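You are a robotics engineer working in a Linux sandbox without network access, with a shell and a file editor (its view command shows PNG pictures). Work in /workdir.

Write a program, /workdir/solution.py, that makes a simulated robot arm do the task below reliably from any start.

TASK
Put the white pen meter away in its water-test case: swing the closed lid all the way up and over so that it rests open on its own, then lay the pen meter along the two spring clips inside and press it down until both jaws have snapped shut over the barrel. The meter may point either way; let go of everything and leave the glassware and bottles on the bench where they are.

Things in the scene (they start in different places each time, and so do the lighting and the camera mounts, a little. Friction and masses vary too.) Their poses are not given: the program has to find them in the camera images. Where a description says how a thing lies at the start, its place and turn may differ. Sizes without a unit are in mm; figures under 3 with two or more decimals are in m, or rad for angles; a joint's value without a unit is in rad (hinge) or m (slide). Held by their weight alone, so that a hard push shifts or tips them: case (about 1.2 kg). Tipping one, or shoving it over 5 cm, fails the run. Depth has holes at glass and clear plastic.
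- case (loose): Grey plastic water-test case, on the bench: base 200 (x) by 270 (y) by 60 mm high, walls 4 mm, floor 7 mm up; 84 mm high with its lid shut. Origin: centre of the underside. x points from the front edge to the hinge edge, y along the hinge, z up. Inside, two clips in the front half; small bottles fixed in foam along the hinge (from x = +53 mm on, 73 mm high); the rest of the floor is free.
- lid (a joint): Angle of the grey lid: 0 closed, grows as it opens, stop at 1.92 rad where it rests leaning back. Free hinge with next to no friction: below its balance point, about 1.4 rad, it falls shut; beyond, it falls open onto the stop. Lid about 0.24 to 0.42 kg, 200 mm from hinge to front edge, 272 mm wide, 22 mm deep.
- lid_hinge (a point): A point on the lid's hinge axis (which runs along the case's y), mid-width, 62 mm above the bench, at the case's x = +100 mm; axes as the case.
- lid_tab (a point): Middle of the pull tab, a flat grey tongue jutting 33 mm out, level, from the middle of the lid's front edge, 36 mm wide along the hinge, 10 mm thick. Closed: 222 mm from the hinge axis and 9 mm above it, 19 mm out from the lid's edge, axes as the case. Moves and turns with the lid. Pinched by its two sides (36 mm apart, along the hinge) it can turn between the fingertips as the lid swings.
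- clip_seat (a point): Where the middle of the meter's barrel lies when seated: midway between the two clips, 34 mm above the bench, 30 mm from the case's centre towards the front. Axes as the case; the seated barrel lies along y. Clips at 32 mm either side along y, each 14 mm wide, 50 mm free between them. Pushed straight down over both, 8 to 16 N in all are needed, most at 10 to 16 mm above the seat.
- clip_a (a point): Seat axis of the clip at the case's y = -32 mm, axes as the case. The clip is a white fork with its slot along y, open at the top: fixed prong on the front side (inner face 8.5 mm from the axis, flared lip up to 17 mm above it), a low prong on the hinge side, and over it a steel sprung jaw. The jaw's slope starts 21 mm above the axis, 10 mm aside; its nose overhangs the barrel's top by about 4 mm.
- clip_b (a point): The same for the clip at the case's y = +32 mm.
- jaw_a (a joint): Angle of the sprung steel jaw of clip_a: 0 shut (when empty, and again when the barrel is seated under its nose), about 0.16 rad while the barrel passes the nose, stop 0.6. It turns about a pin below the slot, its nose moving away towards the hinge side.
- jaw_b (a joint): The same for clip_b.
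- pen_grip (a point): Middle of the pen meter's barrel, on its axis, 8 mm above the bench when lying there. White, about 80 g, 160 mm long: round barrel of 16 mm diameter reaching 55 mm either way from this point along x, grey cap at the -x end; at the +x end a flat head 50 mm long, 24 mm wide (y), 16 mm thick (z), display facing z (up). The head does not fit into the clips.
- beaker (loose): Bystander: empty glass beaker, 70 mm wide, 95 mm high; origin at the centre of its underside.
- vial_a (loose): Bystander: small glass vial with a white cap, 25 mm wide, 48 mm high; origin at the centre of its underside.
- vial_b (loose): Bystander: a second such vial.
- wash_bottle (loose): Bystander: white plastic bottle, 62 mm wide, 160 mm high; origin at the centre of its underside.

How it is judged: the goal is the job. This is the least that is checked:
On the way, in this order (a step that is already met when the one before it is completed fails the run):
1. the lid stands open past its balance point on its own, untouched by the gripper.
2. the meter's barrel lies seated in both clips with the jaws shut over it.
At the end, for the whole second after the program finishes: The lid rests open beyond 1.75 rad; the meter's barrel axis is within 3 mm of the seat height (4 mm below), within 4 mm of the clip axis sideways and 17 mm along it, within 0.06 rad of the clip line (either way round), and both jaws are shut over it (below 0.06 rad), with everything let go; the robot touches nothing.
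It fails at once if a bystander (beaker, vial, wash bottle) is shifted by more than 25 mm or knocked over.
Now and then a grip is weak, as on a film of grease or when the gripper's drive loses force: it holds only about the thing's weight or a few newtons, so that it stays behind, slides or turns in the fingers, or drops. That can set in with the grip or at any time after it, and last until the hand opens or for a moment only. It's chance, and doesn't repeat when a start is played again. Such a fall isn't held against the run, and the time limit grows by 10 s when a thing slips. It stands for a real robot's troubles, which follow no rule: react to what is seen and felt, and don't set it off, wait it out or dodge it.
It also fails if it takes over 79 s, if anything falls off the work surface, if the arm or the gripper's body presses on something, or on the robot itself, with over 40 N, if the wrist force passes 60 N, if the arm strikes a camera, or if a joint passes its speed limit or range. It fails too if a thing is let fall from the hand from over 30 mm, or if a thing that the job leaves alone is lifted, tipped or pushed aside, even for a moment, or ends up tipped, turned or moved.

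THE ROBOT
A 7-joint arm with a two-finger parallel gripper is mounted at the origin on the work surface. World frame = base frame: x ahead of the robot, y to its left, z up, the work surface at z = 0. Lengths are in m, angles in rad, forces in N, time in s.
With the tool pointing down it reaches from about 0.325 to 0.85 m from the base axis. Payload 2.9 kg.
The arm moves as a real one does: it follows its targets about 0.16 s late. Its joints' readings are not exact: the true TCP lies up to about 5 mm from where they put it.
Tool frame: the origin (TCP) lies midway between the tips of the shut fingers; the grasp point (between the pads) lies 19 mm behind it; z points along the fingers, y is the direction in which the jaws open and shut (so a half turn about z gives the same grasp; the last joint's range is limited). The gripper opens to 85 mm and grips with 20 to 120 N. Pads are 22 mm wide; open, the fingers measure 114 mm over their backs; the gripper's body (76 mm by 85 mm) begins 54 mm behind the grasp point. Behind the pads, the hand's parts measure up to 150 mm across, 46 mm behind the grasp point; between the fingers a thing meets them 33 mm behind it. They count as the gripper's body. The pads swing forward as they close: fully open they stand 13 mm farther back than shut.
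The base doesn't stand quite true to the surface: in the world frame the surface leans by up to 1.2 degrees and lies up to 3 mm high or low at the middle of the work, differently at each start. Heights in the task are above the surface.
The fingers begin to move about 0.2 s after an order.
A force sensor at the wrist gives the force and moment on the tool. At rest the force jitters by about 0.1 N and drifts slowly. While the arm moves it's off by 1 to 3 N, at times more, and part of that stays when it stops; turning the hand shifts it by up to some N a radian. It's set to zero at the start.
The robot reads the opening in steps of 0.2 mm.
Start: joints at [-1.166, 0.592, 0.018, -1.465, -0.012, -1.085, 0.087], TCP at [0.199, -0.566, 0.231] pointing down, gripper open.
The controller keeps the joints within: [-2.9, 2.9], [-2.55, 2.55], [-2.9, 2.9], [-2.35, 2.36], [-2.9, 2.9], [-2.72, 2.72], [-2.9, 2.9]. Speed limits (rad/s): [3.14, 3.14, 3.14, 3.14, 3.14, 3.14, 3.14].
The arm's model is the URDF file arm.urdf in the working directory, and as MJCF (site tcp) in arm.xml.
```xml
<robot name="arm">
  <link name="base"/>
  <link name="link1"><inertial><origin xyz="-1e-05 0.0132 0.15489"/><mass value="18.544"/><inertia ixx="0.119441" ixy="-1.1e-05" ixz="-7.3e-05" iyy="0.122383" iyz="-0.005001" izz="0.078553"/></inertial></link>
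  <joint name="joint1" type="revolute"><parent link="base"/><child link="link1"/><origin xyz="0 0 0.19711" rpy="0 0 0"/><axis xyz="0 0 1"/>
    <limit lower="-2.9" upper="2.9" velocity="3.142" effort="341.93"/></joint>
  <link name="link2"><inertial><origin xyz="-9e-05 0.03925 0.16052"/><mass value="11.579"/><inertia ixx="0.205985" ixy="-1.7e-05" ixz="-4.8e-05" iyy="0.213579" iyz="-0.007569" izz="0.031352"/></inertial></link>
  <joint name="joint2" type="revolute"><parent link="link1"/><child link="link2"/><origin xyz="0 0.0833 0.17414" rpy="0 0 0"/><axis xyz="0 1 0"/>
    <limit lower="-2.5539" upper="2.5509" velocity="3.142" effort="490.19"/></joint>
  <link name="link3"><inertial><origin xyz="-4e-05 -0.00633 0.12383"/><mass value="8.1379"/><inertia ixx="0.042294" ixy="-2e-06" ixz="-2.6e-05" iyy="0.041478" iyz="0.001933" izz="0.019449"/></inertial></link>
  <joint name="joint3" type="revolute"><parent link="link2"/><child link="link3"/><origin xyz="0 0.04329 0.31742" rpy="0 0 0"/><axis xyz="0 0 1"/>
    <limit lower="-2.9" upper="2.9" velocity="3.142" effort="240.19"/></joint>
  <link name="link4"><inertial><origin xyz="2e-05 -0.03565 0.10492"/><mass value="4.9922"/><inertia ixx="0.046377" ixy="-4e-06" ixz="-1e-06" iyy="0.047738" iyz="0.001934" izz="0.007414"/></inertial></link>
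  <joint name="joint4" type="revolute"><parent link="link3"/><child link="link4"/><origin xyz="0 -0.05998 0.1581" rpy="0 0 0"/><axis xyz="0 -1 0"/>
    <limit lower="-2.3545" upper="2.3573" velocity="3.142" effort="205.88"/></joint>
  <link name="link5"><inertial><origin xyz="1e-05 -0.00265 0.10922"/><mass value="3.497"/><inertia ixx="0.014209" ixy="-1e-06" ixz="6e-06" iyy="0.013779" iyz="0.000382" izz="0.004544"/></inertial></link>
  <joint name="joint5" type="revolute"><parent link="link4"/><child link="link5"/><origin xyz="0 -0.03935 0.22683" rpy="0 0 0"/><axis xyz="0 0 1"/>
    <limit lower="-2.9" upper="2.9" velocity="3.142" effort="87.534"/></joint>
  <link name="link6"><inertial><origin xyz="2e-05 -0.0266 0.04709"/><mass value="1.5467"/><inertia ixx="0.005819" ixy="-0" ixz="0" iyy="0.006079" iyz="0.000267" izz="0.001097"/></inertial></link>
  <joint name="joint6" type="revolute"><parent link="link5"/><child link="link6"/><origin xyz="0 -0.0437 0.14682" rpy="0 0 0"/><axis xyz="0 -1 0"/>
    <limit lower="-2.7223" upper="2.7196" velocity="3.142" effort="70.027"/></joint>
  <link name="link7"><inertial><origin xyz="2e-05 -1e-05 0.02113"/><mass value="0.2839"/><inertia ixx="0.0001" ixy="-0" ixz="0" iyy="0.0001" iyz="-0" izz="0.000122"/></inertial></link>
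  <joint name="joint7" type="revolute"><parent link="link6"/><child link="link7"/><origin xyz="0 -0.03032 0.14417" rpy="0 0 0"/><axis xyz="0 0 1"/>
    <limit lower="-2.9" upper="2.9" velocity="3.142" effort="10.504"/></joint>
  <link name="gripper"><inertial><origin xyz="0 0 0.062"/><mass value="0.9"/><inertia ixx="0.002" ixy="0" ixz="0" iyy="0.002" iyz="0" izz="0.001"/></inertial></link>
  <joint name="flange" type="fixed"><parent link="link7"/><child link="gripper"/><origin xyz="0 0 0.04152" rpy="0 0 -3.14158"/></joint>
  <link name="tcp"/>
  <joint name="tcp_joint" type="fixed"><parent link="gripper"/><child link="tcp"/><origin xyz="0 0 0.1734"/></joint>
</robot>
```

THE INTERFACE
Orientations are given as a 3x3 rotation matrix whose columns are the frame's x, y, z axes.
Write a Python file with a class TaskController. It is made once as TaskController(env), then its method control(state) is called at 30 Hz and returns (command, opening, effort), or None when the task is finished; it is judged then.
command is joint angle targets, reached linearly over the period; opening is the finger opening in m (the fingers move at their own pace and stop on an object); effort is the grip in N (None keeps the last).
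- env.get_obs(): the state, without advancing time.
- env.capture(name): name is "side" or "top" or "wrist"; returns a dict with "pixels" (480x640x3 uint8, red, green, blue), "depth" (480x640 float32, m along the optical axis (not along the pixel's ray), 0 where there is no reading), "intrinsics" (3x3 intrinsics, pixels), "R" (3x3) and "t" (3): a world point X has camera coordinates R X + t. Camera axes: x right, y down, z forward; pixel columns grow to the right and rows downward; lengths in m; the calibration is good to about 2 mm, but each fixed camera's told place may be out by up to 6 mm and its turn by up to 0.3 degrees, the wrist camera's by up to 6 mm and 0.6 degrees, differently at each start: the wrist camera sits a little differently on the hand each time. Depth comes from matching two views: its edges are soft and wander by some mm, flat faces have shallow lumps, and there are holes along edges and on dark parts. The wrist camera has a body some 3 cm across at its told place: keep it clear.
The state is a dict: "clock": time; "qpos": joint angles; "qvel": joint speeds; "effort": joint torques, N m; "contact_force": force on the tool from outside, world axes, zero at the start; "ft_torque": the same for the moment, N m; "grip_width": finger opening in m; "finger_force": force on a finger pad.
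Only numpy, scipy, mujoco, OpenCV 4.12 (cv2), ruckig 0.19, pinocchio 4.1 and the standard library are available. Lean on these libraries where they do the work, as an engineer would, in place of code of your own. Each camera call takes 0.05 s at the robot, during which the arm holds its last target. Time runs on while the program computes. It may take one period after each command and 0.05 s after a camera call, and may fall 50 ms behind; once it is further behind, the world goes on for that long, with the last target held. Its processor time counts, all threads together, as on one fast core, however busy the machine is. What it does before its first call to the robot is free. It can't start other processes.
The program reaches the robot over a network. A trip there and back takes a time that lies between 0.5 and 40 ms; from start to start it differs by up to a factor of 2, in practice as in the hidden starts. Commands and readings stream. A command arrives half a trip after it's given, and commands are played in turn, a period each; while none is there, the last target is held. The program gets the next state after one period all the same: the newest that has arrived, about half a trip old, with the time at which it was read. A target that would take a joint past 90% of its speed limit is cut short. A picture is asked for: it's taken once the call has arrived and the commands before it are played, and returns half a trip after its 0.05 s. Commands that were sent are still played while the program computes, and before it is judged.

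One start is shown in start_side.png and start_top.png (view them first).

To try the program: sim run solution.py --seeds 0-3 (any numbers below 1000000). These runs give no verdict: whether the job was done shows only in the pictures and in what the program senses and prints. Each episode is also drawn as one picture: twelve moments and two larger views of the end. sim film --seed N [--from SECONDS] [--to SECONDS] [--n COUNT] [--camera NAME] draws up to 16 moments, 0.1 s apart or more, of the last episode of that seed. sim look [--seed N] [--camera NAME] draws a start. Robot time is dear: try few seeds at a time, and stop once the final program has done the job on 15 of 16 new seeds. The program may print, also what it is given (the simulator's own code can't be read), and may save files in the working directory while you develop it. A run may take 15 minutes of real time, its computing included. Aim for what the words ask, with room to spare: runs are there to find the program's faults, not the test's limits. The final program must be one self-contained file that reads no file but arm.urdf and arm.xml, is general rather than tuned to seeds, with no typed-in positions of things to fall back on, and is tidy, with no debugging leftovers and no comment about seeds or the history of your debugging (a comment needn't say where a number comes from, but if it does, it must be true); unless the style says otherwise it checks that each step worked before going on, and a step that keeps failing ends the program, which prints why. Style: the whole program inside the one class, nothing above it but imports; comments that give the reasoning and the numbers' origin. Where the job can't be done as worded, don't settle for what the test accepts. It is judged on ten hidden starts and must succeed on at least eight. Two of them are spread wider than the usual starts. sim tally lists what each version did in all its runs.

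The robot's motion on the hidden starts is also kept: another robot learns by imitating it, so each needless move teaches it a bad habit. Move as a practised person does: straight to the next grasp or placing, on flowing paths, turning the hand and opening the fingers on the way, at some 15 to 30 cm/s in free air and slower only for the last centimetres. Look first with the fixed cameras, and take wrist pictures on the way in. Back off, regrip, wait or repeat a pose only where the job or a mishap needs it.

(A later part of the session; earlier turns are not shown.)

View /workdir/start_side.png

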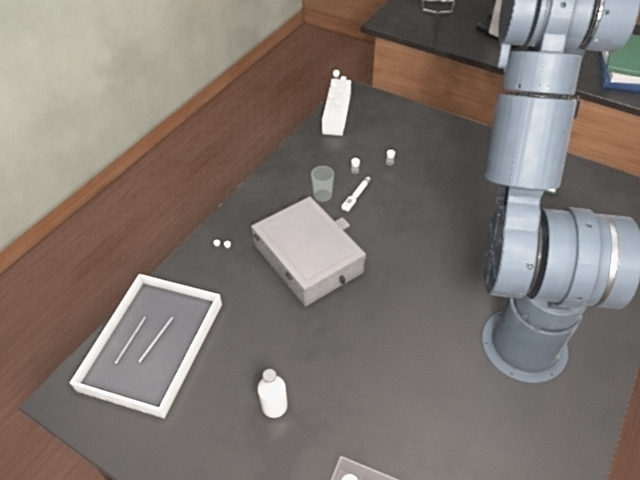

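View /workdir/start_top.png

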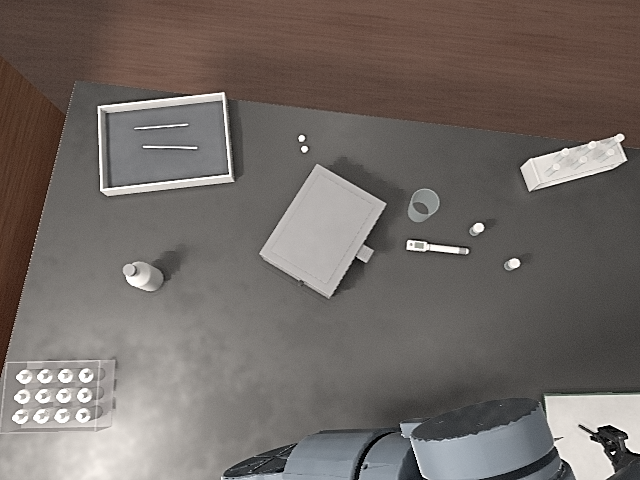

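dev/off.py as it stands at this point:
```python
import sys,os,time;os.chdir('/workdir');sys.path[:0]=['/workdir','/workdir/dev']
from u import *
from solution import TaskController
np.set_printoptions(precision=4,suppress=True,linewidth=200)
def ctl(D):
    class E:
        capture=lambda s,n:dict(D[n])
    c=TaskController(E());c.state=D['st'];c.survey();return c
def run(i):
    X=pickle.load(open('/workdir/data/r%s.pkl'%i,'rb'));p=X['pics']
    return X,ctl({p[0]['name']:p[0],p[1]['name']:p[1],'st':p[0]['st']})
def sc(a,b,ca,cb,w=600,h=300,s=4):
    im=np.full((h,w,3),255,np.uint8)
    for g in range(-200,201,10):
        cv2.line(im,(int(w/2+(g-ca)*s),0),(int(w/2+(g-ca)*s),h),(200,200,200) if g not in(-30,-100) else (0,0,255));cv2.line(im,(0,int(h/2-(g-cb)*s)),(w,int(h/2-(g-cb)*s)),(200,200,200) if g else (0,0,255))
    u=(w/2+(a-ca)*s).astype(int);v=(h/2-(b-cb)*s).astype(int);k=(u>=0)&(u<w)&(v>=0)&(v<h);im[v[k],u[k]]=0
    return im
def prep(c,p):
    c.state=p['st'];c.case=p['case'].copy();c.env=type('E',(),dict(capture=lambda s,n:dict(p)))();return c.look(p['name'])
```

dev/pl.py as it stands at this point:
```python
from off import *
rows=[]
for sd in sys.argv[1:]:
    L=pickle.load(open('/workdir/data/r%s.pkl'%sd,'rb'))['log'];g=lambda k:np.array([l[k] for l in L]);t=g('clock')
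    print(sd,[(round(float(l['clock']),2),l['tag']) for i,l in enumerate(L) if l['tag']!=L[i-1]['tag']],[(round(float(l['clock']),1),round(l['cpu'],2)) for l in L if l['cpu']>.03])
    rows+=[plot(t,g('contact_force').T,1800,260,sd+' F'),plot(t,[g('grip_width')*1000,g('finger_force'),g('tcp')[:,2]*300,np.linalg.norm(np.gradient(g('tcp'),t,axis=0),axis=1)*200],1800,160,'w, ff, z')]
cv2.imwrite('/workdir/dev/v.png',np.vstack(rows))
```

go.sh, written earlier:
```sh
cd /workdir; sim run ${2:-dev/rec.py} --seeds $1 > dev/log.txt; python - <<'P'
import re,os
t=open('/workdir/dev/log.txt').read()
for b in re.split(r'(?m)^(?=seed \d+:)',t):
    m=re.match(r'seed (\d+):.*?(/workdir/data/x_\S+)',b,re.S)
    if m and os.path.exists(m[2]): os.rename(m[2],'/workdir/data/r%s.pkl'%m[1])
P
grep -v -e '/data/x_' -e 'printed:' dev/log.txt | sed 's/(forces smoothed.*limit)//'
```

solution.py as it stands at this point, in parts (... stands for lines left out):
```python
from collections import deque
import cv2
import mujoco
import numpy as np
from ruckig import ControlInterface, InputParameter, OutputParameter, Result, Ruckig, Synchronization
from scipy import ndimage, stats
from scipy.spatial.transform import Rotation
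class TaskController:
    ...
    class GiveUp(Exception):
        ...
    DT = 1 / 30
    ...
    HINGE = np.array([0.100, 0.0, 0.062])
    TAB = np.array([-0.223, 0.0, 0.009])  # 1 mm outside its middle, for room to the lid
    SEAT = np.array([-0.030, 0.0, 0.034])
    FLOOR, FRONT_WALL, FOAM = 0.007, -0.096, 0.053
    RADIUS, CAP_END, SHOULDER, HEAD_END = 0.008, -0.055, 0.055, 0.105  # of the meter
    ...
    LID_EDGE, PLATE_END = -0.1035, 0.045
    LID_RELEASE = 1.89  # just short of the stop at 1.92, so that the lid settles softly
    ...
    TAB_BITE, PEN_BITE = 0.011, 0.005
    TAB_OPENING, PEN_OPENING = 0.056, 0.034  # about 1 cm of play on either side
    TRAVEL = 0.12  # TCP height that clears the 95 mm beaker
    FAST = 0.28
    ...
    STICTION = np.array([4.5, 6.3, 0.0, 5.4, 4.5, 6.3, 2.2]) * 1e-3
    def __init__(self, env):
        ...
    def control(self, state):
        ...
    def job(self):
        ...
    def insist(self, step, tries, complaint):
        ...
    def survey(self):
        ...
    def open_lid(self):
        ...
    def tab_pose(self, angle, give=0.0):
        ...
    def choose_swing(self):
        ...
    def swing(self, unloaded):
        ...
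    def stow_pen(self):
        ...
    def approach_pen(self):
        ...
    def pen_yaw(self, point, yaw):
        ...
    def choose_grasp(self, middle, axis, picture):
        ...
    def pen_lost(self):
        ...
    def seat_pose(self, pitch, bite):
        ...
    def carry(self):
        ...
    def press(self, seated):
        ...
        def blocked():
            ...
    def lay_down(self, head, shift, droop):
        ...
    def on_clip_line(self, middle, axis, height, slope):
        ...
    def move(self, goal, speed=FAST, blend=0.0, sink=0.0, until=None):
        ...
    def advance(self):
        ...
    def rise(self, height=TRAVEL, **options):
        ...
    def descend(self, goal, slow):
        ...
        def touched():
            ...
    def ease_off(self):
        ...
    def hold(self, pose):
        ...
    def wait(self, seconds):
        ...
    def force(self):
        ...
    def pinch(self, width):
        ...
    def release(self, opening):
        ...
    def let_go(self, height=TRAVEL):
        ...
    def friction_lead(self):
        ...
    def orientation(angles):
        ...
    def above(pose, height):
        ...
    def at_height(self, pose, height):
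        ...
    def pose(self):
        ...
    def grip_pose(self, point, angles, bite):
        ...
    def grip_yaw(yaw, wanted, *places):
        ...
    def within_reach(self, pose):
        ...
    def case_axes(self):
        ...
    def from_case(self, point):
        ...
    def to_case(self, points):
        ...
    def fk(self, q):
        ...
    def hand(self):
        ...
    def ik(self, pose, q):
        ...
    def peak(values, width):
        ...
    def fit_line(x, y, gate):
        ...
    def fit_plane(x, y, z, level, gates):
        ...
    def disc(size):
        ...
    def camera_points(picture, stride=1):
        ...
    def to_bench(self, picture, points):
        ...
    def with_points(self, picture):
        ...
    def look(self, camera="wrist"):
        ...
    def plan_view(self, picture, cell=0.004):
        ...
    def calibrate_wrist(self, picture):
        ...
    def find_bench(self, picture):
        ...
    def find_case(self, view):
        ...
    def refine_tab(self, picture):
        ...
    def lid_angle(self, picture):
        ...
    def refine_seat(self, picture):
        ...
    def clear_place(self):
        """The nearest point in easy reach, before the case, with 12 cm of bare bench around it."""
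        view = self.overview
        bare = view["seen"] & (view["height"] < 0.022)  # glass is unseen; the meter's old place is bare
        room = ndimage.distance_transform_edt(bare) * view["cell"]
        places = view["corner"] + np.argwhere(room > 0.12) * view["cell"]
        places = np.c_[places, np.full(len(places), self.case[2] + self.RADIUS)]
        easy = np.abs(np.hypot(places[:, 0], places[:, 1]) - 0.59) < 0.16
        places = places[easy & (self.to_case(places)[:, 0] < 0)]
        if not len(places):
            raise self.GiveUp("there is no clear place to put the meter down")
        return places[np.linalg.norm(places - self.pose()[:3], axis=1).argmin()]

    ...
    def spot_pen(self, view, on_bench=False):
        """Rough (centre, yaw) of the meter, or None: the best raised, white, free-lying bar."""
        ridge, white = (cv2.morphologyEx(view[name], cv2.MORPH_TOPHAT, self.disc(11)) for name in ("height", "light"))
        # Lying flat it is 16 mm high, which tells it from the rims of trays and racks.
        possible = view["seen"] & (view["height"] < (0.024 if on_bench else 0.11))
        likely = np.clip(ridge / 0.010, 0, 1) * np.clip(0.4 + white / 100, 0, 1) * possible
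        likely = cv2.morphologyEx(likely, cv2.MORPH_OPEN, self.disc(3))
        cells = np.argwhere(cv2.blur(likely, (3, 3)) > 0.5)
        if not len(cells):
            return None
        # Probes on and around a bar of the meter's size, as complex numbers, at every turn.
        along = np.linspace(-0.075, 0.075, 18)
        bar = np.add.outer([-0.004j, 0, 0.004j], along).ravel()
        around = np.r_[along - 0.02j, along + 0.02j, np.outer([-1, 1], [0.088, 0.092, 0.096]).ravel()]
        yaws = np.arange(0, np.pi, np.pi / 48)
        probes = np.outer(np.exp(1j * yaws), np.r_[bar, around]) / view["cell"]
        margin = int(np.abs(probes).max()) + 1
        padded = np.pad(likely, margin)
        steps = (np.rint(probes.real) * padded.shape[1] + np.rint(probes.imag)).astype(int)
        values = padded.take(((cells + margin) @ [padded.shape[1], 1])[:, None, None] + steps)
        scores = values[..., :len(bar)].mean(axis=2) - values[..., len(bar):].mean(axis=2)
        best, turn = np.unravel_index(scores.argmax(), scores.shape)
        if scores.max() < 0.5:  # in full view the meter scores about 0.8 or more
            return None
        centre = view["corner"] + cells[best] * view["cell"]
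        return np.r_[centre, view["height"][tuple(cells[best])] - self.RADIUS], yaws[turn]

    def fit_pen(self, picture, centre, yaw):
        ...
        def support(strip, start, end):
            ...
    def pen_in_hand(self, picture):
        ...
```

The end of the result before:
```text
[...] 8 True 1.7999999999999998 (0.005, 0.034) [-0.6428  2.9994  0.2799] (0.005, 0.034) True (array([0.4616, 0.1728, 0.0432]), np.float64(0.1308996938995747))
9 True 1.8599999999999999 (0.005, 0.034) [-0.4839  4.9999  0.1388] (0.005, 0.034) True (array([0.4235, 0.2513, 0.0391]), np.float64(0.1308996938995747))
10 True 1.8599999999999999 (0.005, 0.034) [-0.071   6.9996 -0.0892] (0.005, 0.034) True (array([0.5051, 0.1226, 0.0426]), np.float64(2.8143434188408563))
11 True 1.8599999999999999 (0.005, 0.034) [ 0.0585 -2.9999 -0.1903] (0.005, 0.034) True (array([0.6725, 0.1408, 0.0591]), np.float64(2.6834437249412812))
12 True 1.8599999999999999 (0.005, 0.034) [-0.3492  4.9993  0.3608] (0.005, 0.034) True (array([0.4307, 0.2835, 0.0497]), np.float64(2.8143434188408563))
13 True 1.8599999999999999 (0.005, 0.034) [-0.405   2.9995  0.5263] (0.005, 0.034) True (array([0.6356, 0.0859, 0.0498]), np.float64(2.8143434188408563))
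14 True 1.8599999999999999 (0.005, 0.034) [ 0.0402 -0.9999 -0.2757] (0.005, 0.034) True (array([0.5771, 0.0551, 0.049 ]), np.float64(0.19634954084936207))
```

```bash
cd /workdir; cat > dev/ed.py <<'E'
def rep(*pairs):
    s=open('/workdir/solution.py').read()
    for a,b in zip(pairs[::2],pairs[1::2]):
        assert s.count(a)==1,(s.count(a),a)
        s=s.replace(a,b)
    open('/workdir/solution.py','w').write(s)
E
python - <<'E'
import sys;sys.path.insert(0,'dev')
from ed import rep
rep('''        if not len(cells):
''','''        # The row of bottles along the hinge is much like the meter, so it is left out.
        x, y, _ = self.to_case(np.c_[view["corner"] + cells * view["cell"], np.zeros(len(cells))]).T
        cells = cells[(x < self.FOAM) | (x > 0.2) | (np.abs(y) > 0.14)]
        if not len(cells):
''','''        bare = view["seen"] & (view["height"] < 0.022)  # glass is unseen; the meter's old place is bare
''','''        # Glass is unseen. Only what is low and narrow, as the meter itself was, counts as bare.
        broad = cv2.morphologyEx(view["height"], cv2.MORPH_OPEN, self.disc(11))
        bare = view["seen"] & (view["height"] < 0.022) & (broad < 0.006)
''')
from off import *
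src=open('solution.py').read().replace("        if scores.max() < 0.5:","        self.sc=scores.max(),self.to_case(np.r_[view['corner'] + cells[best] * view['cell'],0])\n        if scores.max() < 0.5:")
import off;ns={};exec(src,ns);off.TaskController=ns['TaskController']
for sd in(0,1,2,3,7,8,9,10,11,12,13,14):
    X,c=run(sd);P=X['pics'];c.spot_pen(c.plan_view(prep(c,P[3])));a=c.sc
    p=prep(c,P[6]);x,y,z=p['in_tool'];k=(abs(y)>.011*(z+.14)/.13)|(x>.1);p['points']=p['points'][k];p['grey']=p['grey'][k];c.spot_pen(c.plan_view(p));print(sd,*a,*c.sc)
E
cat > dev/mk.py <<'E'
import sys
name,tag,delay,dur,extra=sys.argv[1:6]
open('/workdir/dev/f_%s.py'%name,'w').write(f'''exec(open('/workdir/dev/rec.py').read())
class TaskController(TaskController):
    t0=None;w=None
    def fault(s,tag,r):
        t=s.state['clock']
        if s.t0 is None and {tag!r} in tag: s.t0=t+{delay}
        if s.t0 and s.t0<=t<s.t0+{dur} and r[1]==0:
            if s.w is None: s.w=s.state['grip_width'];print('FAULT',t,s.w)
            return r[0],s.w+{extra},r[2]
        return r
''')
E
python dev/mk.py lid swing 1.0 0.25 0.004; sh dev/go.sh 15 dev/f_lid.py
python dev/mk.py drop carry/move 0.6 0.2 0.004; sh dev/go.sh 16 dev/f_drop.py
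python dev/mk.py press press 0.95 1.2 0.002; sh dev/go.sh 17 dev/f_press.py
python dev/pl.py 15 16 17 > /dev/null
```

View /workdir/dev/v.png

```text
0 0.59978753 [0.3978 0.0258 0.0042] 0.34797463 [-0.1007 -0.0578  0.0042]
1 0.30261913 [0.0641 0.1424 0.0032] 0.2882769 [-0.0976  0.0142  0.0032]
2 0.31014428 [ 0.3248 -0.1573  0.0083] 0.31608632 [-0.1046  0.0082  0.0083]
3 0.51621085 [ 0.3309 -0.1743  0.001 ] 0.37830824 [-0.0976  0.0061  0.001 ]
7 0.34649864 [ 0.0869  0.1472 -0.0031] 0.3433625 [ 0.0062 -0.1253 -0.0031]
8 0.3308168 [ 0.0456 -0.1347  0.0015] 0.27519745 [-0.042  -0.0373  0.0015]
9 0.4917353 [ 0.3638 -0.2476  0.0031] 0.16348732 [-0.0243  0.0482  0.0031]
10 0.4770719 [ 0.4266 -0.0477  0.0068] 0.39184877 [-0.0577 -0.0733  0.0068]
11 0.3374766 [ 0.0448 -0.1311  0.0059] 0.48888442 [-0.0996 -0.024   0.0059]
12 0.3324648 [ 0.0522 -0.1379 -0.0003] 0.38312557 [-0.0301 -0.1251 -0.0003]
13 0.5404162 [ 0.3941 -0.0302  0.0068] 0.38612345 [-0.086  -0.0195  0.0068]
14 0.33845028 [ 0.331  -0.1689  0.0016] 0.45882785 [-0.0961 -0.0332  0.0016]
seed 15: ran (25.77 s)
  peaks : {'wrist_N': 10.0, 'joint_speed': 0.57}
    FAULT 4.975 0.035495
    6.1 s: the lid did not come up with the fingers.
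    lid 1.80 [np.float64(0.0), np.float64(0.0)] -3.1
    pen [-325.   -86.3  -25.5  513.  -858.3  -15.1]
    grasp (0.005, 0.034)
    17.4 s: the fingers missed the barrel.
    pen [-298.4 -128.9  -26.5 -529.6  848.    18.2]
    grasp (0.005, 0.034)
    held [12.   4.9]
    held [11.7  4.8]
    seat True [-4.3 -1.3 -0.   1.5]
    seat True [ 0.2  0.3 -0.2 -3.2]
    pen [ -0.1  -7.   -0.3  -1.  999.9  15.2]
    Done: the lid rests open and the meter is seated.
seed 15 drawn, picture: /workdir/pics/film_38_15.png
1 run
seed 16: ran (23.24 s)
  peaks : {'wrist_N': 10.16, 'joint_speed': 0.35}
    lid 1.86 [np.float64(0.0), np.float64(0.0)] -3.1
    pen [-404.1 -209.5  -28.6  177.6  984.    16.8]
    grasp (0.005, 0.034)
    held [8.5 5.2]
    FAULT 13.1417 0.014105
    14.4 s: the meter slipped out of the fingers.
    pen [-262.9 -142.4  -27.4   59.5  998.1   16.6]
    grasp (0.005, 0.034)
    held [11.8  4.9]
    held [187.4   2.8]
    seat True [-1.3  0.9  0.2  2.5]
    seat True [ 0.4 -1.2  0.2 -0.1]
    pen [ -0.6  -5.   -0.1  -2.4 999.9  13.9]
    Done: the lid rests open and the meter is seated.
seed 16 drawn, picture: /workdir/pics/film_39_16.png
1 run
seed 17: ran (31.7 s)
  peaks : {'wrist_N': 13.99, 'joint_speed': 0.37}
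    lid 1.86 [np.float64(0.0), np.float64(0.0)] -3.1
    pen [-267.3   38.4  -26.   847.4 -531.     1.4]
    grasp (0.005, 0.034)
    11.9 s: the meter slipped out of the fingers.
    pen [-268.4   43.5  -26.2  842.9 -538.1    5.2]
    grasp (0.005, 0.034)
    14.8 s: the meter slipped out of the fingers.
    pen [-273.3   49.5  -26.3  840.7 -541.5    6.2]
    grasp (0.005, 0.034)
    held [17.7  4.9]
    held [15.   4.9]
    seat True [-1.  -1.6 -0.7  1.1]
    FAULT 20.1833 0.014105
    seat True [ 1.1  0.1  0.2 -1.5]
    pen [ -2.6  -5.   14.7 -10.1 999.9   7.1]
    22.1 s: the meter is not down in both clips.
    grasp (0.005, 0.034)
    seat True [ 0.7 -0.5 -0.  -1. ]
    pen [  -1.1   45.     1.5   15.  -999.5  -29.2]
    25.4 s: the meter is not down in both clips.
    grasp (0.03, 0.034)
    30.4 s: the meter had to be moved to where its middle can be gripped.
    Giving up: the meter cannot be seated in its clips.
seed 17 drawn, picture: /workdir/pics/film_40_17.png
1 run
```

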